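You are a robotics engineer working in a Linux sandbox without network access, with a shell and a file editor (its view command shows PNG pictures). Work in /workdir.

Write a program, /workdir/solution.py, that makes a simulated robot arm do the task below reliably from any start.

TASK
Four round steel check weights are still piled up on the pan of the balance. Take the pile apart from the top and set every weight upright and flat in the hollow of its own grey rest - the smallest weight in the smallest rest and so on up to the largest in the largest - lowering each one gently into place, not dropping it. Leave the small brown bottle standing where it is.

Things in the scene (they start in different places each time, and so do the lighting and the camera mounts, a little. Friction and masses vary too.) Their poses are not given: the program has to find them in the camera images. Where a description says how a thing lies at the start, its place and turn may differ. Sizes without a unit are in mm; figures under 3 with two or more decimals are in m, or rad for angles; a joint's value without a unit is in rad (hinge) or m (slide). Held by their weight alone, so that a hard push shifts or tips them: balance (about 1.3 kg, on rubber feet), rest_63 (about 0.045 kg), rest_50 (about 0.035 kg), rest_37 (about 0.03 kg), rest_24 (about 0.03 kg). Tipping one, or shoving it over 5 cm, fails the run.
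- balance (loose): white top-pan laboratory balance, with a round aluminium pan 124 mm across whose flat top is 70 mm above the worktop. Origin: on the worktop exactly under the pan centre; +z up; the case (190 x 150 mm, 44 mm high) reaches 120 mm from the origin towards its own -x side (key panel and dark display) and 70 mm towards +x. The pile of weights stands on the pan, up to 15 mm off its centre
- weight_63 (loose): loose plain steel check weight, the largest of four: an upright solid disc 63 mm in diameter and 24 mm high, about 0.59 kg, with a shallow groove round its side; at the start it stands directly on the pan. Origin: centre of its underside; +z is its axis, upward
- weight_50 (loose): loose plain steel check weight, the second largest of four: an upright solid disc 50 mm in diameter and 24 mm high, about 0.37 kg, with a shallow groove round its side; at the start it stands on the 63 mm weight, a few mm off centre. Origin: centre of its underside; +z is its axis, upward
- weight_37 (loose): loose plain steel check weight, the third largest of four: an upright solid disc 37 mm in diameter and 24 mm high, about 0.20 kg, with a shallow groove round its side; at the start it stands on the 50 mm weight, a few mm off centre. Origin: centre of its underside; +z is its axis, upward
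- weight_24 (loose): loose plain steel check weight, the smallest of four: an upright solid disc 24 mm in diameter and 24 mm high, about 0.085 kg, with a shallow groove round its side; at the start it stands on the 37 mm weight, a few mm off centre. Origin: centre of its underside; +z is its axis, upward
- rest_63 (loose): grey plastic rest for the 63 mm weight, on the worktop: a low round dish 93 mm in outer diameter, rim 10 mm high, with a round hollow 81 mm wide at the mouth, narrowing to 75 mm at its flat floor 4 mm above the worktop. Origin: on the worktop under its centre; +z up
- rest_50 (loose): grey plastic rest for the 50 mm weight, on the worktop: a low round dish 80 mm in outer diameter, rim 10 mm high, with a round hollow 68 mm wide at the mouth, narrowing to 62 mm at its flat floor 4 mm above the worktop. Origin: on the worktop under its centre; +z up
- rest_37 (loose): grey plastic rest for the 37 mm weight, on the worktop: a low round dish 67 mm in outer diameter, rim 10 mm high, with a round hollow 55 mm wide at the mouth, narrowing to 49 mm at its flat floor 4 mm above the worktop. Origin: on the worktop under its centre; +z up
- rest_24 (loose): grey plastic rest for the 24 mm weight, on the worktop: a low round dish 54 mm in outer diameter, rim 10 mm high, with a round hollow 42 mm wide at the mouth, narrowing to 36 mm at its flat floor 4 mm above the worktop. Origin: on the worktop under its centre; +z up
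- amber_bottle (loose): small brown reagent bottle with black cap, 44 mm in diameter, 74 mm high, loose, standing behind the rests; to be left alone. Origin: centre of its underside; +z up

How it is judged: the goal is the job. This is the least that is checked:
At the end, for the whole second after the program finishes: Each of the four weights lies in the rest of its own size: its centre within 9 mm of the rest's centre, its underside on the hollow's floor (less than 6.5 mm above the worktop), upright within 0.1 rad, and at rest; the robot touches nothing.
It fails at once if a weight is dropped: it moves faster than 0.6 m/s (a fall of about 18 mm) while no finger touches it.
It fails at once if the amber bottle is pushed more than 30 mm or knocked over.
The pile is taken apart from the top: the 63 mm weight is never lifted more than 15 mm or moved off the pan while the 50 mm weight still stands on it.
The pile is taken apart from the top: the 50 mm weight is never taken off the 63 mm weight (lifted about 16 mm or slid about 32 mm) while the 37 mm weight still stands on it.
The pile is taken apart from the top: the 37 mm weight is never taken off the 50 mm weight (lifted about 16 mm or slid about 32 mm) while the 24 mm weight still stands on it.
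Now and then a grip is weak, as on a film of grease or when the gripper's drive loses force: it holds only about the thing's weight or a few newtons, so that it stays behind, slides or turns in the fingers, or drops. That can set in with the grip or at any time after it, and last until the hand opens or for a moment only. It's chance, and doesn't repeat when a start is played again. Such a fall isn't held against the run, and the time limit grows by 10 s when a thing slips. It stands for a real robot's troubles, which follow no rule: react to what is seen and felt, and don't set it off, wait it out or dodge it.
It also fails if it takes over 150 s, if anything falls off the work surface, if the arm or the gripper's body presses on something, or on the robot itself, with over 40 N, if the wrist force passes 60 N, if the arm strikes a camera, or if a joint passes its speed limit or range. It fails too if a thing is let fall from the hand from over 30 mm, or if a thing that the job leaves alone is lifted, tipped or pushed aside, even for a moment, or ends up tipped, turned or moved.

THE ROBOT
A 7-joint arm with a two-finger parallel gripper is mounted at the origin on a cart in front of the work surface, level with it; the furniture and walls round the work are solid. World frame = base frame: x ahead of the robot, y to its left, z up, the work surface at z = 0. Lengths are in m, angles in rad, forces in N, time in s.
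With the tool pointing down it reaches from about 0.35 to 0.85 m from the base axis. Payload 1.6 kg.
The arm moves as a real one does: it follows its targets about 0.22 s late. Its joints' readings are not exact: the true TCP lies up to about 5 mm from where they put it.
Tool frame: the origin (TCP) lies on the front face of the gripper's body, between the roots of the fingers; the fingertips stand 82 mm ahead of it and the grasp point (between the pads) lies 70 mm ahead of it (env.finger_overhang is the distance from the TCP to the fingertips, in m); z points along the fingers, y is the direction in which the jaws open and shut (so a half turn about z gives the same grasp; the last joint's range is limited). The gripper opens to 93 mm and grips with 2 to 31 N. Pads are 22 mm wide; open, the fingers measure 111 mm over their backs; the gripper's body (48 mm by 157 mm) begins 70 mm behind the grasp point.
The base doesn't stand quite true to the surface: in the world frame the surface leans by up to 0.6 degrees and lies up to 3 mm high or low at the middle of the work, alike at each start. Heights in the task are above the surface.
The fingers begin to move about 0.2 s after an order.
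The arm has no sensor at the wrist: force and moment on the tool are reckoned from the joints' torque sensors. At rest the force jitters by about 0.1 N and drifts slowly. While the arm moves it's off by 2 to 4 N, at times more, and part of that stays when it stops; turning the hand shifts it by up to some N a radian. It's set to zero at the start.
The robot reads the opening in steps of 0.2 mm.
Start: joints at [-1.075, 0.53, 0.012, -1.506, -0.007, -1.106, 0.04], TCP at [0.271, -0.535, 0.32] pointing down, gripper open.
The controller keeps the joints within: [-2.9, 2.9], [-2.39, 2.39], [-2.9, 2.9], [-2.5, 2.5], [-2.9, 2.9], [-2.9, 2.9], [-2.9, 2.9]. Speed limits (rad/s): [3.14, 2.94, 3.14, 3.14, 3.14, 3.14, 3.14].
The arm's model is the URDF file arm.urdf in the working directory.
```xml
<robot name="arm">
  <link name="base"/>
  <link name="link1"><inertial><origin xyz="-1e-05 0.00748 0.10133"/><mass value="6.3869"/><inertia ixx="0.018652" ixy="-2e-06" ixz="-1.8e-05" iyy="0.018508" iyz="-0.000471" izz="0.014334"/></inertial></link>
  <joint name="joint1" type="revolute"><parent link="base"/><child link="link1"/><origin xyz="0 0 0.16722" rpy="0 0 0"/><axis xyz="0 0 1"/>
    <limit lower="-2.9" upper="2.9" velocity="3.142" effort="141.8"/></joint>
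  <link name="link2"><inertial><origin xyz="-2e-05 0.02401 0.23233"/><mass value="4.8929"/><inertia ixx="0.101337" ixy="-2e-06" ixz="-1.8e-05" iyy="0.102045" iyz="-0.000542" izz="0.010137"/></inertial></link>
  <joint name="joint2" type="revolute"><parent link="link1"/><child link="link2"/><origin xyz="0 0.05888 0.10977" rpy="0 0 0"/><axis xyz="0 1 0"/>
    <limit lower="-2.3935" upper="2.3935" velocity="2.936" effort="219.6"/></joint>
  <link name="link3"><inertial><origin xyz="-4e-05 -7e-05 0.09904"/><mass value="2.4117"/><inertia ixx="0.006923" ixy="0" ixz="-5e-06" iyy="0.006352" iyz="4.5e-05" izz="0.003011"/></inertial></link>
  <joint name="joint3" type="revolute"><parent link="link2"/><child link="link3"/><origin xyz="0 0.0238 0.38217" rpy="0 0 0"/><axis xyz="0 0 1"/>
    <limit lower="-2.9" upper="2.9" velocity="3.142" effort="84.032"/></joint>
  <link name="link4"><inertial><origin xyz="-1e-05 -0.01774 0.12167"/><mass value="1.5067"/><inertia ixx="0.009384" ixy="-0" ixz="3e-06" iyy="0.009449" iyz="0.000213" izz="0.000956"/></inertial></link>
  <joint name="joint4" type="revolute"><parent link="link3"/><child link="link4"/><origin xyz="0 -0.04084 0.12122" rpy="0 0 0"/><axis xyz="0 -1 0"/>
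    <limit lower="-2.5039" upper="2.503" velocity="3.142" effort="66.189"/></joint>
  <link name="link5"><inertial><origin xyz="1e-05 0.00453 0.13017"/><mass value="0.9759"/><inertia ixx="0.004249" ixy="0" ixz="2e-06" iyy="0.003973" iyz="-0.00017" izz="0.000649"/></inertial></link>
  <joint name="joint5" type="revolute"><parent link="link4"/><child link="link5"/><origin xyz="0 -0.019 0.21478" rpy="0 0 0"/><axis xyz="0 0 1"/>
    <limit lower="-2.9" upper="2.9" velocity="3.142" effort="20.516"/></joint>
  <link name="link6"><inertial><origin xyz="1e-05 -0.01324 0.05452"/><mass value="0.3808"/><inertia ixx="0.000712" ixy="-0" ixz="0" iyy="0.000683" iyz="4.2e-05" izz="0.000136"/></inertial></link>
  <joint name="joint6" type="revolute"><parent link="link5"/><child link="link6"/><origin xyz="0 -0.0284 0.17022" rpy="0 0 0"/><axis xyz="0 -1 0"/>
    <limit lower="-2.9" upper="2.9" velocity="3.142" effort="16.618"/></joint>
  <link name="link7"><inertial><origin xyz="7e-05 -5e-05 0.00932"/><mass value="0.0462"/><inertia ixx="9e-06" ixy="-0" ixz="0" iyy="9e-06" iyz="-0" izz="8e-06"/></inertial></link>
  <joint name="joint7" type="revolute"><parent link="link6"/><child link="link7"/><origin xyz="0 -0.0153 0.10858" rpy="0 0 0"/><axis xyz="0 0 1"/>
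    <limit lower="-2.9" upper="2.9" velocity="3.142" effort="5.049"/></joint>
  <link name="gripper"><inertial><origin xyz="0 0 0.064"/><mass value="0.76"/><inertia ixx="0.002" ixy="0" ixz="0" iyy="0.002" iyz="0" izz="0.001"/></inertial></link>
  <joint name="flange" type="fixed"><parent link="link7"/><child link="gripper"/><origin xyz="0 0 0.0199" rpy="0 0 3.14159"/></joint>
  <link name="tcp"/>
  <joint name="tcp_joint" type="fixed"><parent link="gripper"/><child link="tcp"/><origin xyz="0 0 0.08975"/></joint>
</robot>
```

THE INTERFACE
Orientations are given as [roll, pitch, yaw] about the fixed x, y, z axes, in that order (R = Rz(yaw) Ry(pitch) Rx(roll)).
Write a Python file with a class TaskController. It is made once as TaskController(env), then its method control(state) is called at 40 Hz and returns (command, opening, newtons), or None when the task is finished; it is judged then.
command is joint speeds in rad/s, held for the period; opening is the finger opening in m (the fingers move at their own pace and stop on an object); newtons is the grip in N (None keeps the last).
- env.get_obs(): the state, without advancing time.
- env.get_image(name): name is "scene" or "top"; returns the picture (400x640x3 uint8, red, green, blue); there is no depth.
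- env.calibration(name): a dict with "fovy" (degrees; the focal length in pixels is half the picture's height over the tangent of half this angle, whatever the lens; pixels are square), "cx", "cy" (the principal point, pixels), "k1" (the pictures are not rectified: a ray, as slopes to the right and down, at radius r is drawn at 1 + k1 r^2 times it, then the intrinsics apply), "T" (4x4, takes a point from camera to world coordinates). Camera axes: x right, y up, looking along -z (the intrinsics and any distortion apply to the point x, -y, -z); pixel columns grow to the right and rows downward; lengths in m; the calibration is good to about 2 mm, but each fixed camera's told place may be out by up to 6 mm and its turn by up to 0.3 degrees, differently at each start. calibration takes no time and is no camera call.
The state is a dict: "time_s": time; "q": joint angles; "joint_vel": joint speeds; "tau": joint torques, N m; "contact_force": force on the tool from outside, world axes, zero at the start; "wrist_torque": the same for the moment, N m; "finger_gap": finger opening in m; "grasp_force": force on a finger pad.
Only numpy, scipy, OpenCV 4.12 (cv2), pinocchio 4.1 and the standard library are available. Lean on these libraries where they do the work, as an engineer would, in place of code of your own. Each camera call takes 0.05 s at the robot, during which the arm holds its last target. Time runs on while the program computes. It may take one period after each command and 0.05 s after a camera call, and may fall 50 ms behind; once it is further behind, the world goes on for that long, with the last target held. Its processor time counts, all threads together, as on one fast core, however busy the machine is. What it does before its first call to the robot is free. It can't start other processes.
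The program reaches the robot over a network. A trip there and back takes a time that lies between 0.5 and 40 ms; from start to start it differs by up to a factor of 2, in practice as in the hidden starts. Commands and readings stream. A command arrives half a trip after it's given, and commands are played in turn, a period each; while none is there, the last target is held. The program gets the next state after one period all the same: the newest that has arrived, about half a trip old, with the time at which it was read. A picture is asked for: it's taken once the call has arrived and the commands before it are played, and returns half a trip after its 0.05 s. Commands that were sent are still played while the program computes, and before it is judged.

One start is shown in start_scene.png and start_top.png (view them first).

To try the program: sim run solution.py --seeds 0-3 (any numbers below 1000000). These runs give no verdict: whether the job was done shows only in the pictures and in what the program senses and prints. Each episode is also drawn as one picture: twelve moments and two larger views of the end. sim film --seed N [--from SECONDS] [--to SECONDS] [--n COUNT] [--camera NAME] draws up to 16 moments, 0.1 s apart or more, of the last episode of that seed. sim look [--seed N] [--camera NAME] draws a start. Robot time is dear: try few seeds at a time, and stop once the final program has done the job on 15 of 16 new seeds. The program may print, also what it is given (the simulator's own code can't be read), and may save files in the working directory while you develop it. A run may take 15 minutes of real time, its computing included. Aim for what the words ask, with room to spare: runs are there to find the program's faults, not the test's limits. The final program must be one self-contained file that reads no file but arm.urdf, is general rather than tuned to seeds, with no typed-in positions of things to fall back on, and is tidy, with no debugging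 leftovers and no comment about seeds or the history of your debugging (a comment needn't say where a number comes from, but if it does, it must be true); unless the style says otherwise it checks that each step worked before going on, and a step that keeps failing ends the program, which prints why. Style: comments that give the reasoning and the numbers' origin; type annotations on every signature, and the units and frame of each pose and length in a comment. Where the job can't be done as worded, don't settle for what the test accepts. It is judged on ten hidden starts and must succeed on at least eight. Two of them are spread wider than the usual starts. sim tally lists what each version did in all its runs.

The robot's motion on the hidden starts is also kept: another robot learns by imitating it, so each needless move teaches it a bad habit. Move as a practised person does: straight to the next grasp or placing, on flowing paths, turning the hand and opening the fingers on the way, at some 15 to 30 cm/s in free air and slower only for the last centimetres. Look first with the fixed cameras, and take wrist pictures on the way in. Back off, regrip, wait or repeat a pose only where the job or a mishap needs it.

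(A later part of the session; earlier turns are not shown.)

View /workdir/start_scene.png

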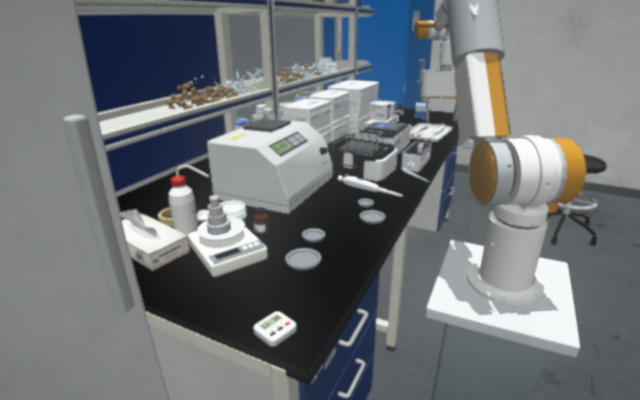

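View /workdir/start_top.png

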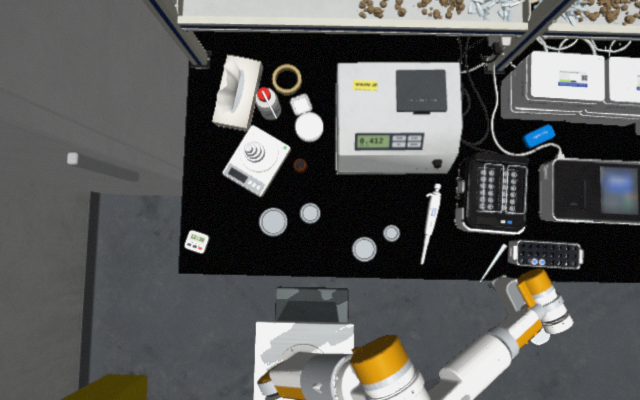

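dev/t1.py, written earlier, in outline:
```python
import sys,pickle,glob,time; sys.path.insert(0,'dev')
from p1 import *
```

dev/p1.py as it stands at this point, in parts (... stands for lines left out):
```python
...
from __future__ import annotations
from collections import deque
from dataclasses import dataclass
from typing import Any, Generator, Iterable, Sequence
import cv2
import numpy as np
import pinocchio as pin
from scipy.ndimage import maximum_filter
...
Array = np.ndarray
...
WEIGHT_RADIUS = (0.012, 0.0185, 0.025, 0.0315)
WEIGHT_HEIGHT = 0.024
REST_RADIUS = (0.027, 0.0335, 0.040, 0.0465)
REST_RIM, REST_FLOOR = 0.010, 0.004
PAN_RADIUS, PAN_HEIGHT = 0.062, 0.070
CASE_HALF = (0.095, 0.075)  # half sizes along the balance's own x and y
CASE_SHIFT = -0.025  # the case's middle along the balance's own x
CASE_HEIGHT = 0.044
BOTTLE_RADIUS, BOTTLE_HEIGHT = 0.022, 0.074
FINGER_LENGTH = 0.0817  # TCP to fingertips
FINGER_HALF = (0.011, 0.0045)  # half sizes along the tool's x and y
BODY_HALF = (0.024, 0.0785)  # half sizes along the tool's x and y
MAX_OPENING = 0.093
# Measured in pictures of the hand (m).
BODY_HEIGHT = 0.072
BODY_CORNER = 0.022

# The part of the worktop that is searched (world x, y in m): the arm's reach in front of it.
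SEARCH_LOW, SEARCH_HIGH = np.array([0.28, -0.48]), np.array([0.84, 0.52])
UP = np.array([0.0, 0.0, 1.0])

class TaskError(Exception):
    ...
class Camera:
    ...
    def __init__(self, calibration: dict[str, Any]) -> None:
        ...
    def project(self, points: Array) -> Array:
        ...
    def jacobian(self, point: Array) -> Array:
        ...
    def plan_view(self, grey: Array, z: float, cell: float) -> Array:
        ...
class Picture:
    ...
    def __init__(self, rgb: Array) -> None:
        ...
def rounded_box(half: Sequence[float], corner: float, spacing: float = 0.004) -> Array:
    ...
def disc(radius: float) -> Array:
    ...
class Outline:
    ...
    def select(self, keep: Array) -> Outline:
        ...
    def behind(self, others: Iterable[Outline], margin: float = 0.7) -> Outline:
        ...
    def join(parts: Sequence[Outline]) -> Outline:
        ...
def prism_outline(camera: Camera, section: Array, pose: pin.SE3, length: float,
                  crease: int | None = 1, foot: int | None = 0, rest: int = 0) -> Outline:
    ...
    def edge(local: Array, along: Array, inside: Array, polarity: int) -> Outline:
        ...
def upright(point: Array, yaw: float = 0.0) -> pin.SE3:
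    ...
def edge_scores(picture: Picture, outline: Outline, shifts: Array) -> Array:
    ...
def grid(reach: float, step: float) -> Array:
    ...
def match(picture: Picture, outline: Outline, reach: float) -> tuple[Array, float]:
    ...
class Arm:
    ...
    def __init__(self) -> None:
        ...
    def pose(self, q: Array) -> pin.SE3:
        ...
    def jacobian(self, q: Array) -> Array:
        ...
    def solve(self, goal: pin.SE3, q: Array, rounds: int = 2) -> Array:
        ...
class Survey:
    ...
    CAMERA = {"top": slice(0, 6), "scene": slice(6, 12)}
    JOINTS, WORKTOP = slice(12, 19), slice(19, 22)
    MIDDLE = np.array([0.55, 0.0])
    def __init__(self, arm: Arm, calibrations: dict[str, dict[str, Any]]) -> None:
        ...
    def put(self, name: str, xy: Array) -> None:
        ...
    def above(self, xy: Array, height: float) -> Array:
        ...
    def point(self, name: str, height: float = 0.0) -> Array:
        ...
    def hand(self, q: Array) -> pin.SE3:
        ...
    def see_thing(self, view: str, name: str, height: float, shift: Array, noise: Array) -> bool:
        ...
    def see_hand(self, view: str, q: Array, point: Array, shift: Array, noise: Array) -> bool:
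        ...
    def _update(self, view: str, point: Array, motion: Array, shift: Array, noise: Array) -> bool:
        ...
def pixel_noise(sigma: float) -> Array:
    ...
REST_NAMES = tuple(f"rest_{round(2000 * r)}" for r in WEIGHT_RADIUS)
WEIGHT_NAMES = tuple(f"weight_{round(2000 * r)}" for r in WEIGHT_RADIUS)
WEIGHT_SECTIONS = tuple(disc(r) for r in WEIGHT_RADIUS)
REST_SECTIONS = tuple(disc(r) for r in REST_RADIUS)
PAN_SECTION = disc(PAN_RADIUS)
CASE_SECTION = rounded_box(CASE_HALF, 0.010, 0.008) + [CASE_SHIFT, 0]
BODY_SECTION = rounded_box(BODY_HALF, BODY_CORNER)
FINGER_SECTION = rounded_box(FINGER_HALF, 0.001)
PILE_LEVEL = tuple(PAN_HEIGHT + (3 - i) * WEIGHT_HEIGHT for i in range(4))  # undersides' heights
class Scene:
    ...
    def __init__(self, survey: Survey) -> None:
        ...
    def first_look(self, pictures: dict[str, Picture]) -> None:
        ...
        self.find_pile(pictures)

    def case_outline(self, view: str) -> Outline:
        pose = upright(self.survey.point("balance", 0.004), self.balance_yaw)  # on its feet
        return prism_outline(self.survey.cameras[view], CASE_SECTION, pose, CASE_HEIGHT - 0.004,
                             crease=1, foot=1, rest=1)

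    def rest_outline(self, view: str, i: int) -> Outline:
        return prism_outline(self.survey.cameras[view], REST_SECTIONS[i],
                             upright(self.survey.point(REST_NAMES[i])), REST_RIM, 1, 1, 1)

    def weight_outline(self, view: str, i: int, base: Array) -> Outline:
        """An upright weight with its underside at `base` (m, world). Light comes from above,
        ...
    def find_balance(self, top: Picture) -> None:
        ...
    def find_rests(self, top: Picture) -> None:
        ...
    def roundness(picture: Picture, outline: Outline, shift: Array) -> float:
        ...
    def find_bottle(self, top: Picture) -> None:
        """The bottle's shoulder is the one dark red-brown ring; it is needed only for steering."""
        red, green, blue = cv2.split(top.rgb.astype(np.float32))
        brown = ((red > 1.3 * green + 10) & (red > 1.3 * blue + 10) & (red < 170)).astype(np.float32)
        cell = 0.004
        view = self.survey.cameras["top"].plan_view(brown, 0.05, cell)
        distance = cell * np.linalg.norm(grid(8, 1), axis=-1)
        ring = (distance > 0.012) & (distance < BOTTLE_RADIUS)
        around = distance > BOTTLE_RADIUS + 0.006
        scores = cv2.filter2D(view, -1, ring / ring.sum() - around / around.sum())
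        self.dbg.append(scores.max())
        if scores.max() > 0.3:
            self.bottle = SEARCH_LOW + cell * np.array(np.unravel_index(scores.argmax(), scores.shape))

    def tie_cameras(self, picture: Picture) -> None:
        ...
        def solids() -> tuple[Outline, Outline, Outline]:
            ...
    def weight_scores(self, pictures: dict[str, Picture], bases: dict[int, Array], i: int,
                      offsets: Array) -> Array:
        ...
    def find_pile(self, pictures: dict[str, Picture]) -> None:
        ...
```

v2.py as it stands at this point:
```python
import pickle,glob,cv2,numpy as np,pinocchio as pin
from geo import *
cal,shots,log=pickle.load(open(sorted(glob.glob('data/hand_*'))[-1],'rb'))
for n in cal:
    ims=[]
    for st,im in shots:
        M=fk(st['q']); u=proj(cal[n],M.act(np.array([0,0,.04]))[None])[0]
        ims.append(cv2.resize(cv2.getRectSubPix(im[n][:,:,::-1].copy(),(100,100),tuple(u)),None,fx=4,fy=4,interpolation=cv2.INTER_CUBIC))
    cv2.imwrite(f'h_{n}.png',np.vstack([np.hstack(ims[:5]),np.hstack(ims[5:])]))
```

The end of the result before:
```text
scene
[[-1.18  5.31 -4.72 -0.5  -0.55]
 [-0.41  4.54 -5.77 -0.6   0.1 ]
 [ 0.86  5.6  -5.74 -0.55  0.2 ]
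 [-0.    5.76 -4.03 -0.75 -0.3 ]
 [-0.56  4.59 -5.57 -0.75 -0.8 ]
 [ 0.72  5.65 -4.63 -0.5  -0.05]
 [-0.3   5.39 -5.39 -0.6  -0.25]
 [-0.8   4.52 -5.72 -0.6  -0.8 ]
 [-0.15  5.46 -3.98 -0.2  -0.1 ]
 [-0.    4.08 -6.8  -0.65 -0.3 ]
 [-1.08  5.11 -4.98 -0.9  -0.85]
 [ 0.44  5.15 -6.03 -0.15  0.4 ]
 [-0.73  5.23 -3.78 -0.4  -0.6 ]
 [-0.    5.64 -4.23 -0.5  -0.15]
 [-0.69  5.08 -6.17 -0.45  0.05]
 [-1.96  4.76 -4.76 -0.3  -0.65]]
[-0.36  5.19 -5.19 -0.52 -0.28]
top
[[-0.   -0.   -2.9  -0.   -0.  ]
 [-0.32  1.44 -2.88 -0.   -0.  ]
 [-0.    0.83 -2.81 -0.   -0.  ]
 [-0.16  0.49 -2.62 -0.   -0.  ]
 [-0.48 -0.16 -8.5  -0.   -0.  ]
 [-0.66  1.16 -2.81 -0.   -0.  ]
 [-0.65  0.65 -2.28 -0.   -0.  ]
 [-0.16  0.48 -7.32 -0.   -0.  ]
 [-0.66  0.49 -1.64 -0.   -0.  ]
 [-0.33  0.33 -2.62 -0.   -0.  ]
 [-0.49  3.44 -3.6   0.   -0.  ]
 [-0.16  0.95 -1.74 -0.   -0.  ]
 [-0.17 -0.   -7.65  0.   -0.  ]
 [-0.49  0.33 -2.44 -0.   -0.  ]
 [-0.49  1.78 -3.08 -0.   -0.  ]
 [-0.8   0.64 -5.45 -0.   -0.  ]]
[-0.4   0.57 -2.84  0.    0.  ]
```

```bash
cd /workdir; python3 - <<'E'
s=open('dev/p1.py').read()
a=s.index('        pose = upright(self.survey.point("balance", 0.004)'); b=s.index('    def rest_outline')
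s=s[:a]+'''        """The case's edges are rounded: from above its top ends sharply, from the side its foot."""
        pose = upright(self.survey.point("balance", CASE_FOOT), self.balance_yaw)
        crease, foot = (1, None) if view == "top" else (None, 1)
        return prism_outline(self.survey.cameras[view], CASE_SECTION, pose, CASE_HEIGHT - CASE_FOOT,
                             crease, foot, rest=1)

'''+s[b:]
s=s.replace("# Measured in pictures of the hand (m).\n","# Measured in pictures (m).\nCASE_FOOT = 0.009  # height at which the case's side ends to the eye\n")
s=s.replace("((red > 1.3 * green + 10) & (red > 1.3 * blue + 10) & (red < 170))","((red > 1.15 * np.maximum(green, blue) + 8) & (red < 170))")
open('dev/p1.py','w').write(s)
E
OMP_NUM_THREADS=1 python3 dev/t1.py | sed 's/np.float32//g;s/array//g'
cat > dev/t3.py <<'E'
import sys,pickle,glob,time; sys.path.insert(0,'dev')
from p1 import *
from t1 import draw
cal,shots,log=pickle.load(open(sorted(glob.glob('data/hand_*'))[-1],'rb'))
sv=Survey(Arm(),cal); sc=Scene(sv); sc.first_look({n:Picture(shots[0][1][n]) for n in cal})
for n in cal:
    L=[]
    for st,im in shots[1:]:
        H=sv.hand(st['q']); cam=sv.cameras[n]
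        body=prism_outline(cam,BODY_SECTION,H*upright(-(FINGER_LENGTH+BODY_HEIGHT)*UP),BODY_HEIGHT,0,0,0)
        fi=[prism_outline(cam,FINGER_SECTION,H*upright([0,k*(st['finger_gap']/2+.0045),-FINGER_LENGTH]),FINGER_LENGTH,0,0,0).behind([body]) for k in(1,-1)]
        o=Outline.join([body]+(fi if n=='scene' else []))
        s,q=match(Picture(im[n]),o,5); print(n,s,q); o.pixels+=s
        L.append(draw(im[n],[o],cam.project(H.translation+.09*UP),52 if n=='scene' else 40,640))
    cv2.imwrite(f'h_{n}.png',np.vstack([np.hstack(L[i:i+3]) for i in (0,3,6)]))
E
python3 dev/t3.py
```

View /workdir/h_scene.png

View /workdir/h_top.png

```text
0.13 [(183.29774), 8.650333684363666, [1.39, 0.78], [1.41, 0.9], [1.36, 1.25], [1.39, 1.17], (0.84992176), ([-1.2,  0. ]), ([-0.1,  0.2]), ([-0.6,  0. ]), ([ 0.  , -0.25]), ([-0.05, -0.1 ]), ([ 0.  , -0.15])] [0.66 0.02] [ 0.01 -2.49  0.28]
   offs [-3.4  3.4  0.2  1.8 -2.2 -2.4 -3.6  1.6] top-scene [ 6.   -3.25  1.    1.75  4.5  -1.75  3.   -1.  ]
0.13 [(200.06885), 8.851182433257506, [1.37, 0.75], [1.35, 0.88], [1.35, 1.21], [1.34, 0.86], (0.843308), ([3.8, 1. ]), ([1. , 0.7]), ([ 0.5 , -0.55]), ([-0.2 ,  0.35]), ([-0.2 ,  0.15]), ([-0.1,  0.3])] [0.68 0.05] [-0.31 -0.31 -0.87]
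   offs [-0.2 -0.4 -3.8 -1.6 -2.6  0.4  6.   8.6] top-scene [ 1.5   0.5  -0.75 -0.25  3.5   0.5   2.   -1.  ]
0.12 [(191.45288), 8.702762129442705, [1.36, 0.84], [1.42, 0.95], [1.36, 1.28], [1.42, 0.85], (0.84695256), ([1.5, 3.6]), ([0.2 , 1.45]), ([0., 0.]), ([ 0.15, -0.2 ]), ([-0.1,  0.1]), ([ 0.2 , -0.05])] [0.67 0.02] [-0.92 -0.54 -1.35]
   offs [-1.  -0.6 -1.6 -0.4  1.2  0.4  2.4  5.6] top-scene [ 1.5   3.25  2.75  0.25  2.75 -1.    3.   -0.25]
0.12 [(205.30554), 8.874005846183902, [1.41, 0.86], [1.39, 0.9], [1.41, 1.24], [1.37, 1.14], (0.88260186), ([-2.3,  0.3]), ([-1.35,  0.95]), ([ 0.6 , -1.05]), ([0. , 0.3]), ([0., 0.]), ([ 0.05, -0.2 ])] [0.7  0.02] [-0.32  0.67 -6.56]
   offs [-1.4 -0.6  0.8  1.  -2.4  0.  -8.   1. ] top-scene [2.75 1.   1.25 1.   1.25 1.   2.75 0.  ]
0.12 [(191.91197), 9.036596579127082, [1.41, 0.72], [1.41, 0.9], [1.41, 1.21], [1.43, 1.1], (0.85042757), ([-1.9, -1. ]), ([-0.45,  0.75]), ([-0.4 , -1.65]), ([ 0.2 , -0.35]), ([ 0.  , -0.15]), ([0. , 0.1])] [0.68 0.02] [ 0.09  0.05 -7.89]
   offs [-3.4 -1.2  0.4 -1.  -1.  -1.8  0.6 -1.6] top-scene [0.5  2.   1.25 0.25 1.75 1.25 1.25 0.25]
0.12 [(206.37344), 9.483437095921921, [1.43, 0.75], [1.42, 0.94], [1.46, 1.27], [1.44, 1.2], (0.8188225), ([-2.6, -0.7]), ([-1.05,  0.55]), ([ 0.  , -1.35]), ([ 0.45, -0.35]), ([ 0.1 , -0.35]), ([-0.2,  0. ])] [0.69 0.05] [ 0.04 -1.73 -6.19]
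   offs [ 1.6 -1.4 -2.  -1.4  2.8 -1.  -8.4 -0.6] top-scene [ 1.75  0.25  2.    0.    2.75 -2.    1.5  -0.5 ]
0.12 [(173.8488), 8.742954946794944, [1.12, 0.57], [0.99, 0.81], [1.04, 0.95], [1.14, 0.66], (0.6723202), ([-2.3, -0.4]), ([-0.8 ,  0.35]), ([ 0.3, -0.8]), ([0., 0.])] [0.7  0.09] [-0.09 -0.32 -4.6 ]
   offs [ 3.6  0.  -2.4 -0.6 -3.6 -2.4  9.6  2.4] top-scene [-1.    2.5   0.5   0.75 -3.25 -0.5   2.75  0.25]
0.12 [(190.80626), 9.035438648584645, [1.4, 0.85], [1.42, 0.86], [1.38, 1.23], [1.37, 0.85], (0.8292986), ([1.8, 1.9]), ([0.05, 1.4 ]), ([ 0.7, -0.6]), ([ 0. , -0.1]), ([ 0.05, -0.05]), ([ 0.3 , -0.05])] [0.67 0.07] [-0.55 -1.04 -4.15]
   offs [ 2.4  2.2 -2.   0.   0.4  1.  -0.4 10.4] top-scene [-0.75  1.    0.    1.    0.25  1.    0.25  1.25]
0.12 [(200.47627), 9.086061656066546, [1.42, 0.85], [1.44, 0.94], [1.43, 1.28], [1.4, 0.95], (0.7903813), ([3.2, 1.5]), ([0.65, 1.05]), ([ 0.35, -0.6 ]), ([-0.15,  0.05])] [0.7  0.17] [-0.54  0.03 -4.07]
   offs [-0.2 -3.  -4.4  2.8  3.6 -1.2  1.6 10.4] top-scene [0.75 2.75 0.75 3.25 0.25 2.5  2.25 0.75]
0.12 [(182.56464), 8.954604670427555, [1.4, 0.74], [1.43, 0.92], [1.42, 1.22], [1.42, 1.16], (0.8700179), ([-2.1, -1.2]), ([-0.95,  0.4 ]), ([ 0.3 , -1.15]), ([ 0.05, -0.4 ]), ([-0.15,  0.25]), ([-0.05,  0.05])] [0.64 0.04] [ 0.18  2.   -5.37]
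   offs [ 2.   0.4 -0.2  2.2 -1.8  1.4  7.4 -1. ] top-scene [ 2.75  1.    2.25  0.5   2.    0.    2.25 -0.5 ]
0.12 [(164.9181), 8.033761348714876, [1.24, 0.69], [1.18, 0.75], [1.05, 0.85], [1.2, 0.84], (0.67996037), ([0.2, 0.1]), ([-0.3 ,  0.45]), ([ 0.7 , -0.45]), ([ 0.05, -0.15]), ([ 0.35, -0.45]), ([ 0.05, -0.1 ])] [0.7 0.1] [-0.09  3.22 -2.97]
   offs [ 1.  -1.   0.   1.  -2.6 -0.8 -2.4 -4.6] top-scene [ 0.5   1.25  1.75 -0.25  1.25  0.    1.    0.25]
0.12 [(190.81418), 8.678260340909675, [1.37, 0.81], [1.37, 0.92], [1.36, 1.21], [1.35, 1.06], (0.8251909), ([-1.8,  0. ]), ([-0.55,  0.45]), ([ 0. , -0.7]), ([-0.3, -0.4])] [0.68 0.07] [-0.21  2.04 -5.06]
   offs [-0.6 -0.6 -0.4 -0.4 -1.  -1.6 -7.  10.6] top-scene [ 0.5  -0.75 -0.25 -1.5  -3.75 -4.75  1.25 -1.75]
0.12 [(189.26456), 8.78081774986054, [1.4, 0.77], [1.38, 0.94], [1.38, 1.21], [1.38, 1.15], (0.8395274), ([ 1.4, -1. ]), ([0.55, 0.35]), ([ 0.1 , -0.85]), ([-0.15, -0.25]), ([ 0.1 , -0.15]), ([0.  , 0.35])] [0.68 0.02] [ 0.16 -1.3  -4.42]
   offs [ 1.6 -1.2  1.   0.6 -1.6 -2.  -4.  -2. ] top-scene [ 0.25  1.    1.75  1.    2.   -0.75  1.    0.25]
0.12 [(170.0692), 8.149402667128879, [1.08, 0.73], [1.25, 0.79], [0.98, 0.92], [1.14, 0.52], (0.4902631), ([ 3. , -0.2]), ([0.3 , 0.65]), ([ 0.95, -0.7 ]), ([-0.05,  0.15]), ([ 0.2, -0.6]), ([-0.1,  0.1])] [0.69 0.1 ] [-0.08  1.44 -5.22]
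   offs [-1.4  0.  -1.   1.6 -2.6 -2.  -6.  12. ] top-scene [ 0.    3.25  0.5   1.25  0.25  1.25  0.5  -0.25]
0.12 [(199.10373), 9.100985080851316, [1.41, 0.77], [1.42, 0.9], [1.38, 1.18], [1.38, 1.16], (0.79444957), ([-1.2,  0. ]), ([-0.75,  0.05]), ([0.15, 0.15]), ([ 0.45, -0.2 ]), ([ 0.4 , -0.25]), ([ 0.25, -0.1 ])] [0.68 0.02] [ 0.05 -0.08  0.62]
   offs [-0.4  1.   1.4  0.  -0.6  0.4  3.6  3.6] top-scene [-0.25  5.25  1.75 -0.5   3.    1.25  3.    0.25]
0.12 [(176.22113), 8.6203831410564, [1.22, 0.57], [1.11, 0.75], [1.04, 0.82], [1.18, 0.77], (0.6065746), ([2.1, 1.2]), ([0.4 , 0.55]), ([0.15, 0.2 ]), ([ 0.3, -0.4]), ([ 0.1, -0.1])] [0.66 0.09] [-0.32  1.51 -0.37]
   offs [ 0.4  2.4 -1.   1.6  2.   1.4 -1.  -5.4] top-scene [ 3.75  0.25  3.    0.5   2.75 -0.75  1.75 -0.25]
[[ 1.28  1.33]
 [ 1.22  0.56]
 [ 1.33 -0.17]
 [ 1.84 -0.14]] [[1.76 1.86]
 [1.03 1.03]
 [2.16 1.67]
 [0.89 0.7 ]]
scene [ 1.3  -3.65] 2.104824432569901
scene [ 1.  -2.3] 2.454709954337804
scene [ 0.8  -3.55] 2.78242595986106
scene [ 0.65 -3.45] 2.57075418298543
scene [ 0.65 -6.15] 2.946660646538337
scene [ 0.5 -6.2] 2.9816429946289738
scene [ 1.2 -4.3] 2.2817481501865955
scene [ 0.75 -3.9 ] 2.5583323514852463
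scene [ 0.35 -5.45] 2.4437234404693546
top [3.4  1.55] 3.7707805471087577
top [1.45 0.2 ] 5.695763071107265
top [ 0.   -1.95] 4.242499001374082
top [-0.1  -1.55] 4.653275860066147
top [-0.5 -1.2] 6.356047933552091
top [-1.1 -1.7] 5.49277259122063
top [1.4  0.45] 4.871267757905973
top [1.4 0.2] 5.169051679615106
top [2.45 0.3 ] 4.54209086700168
```

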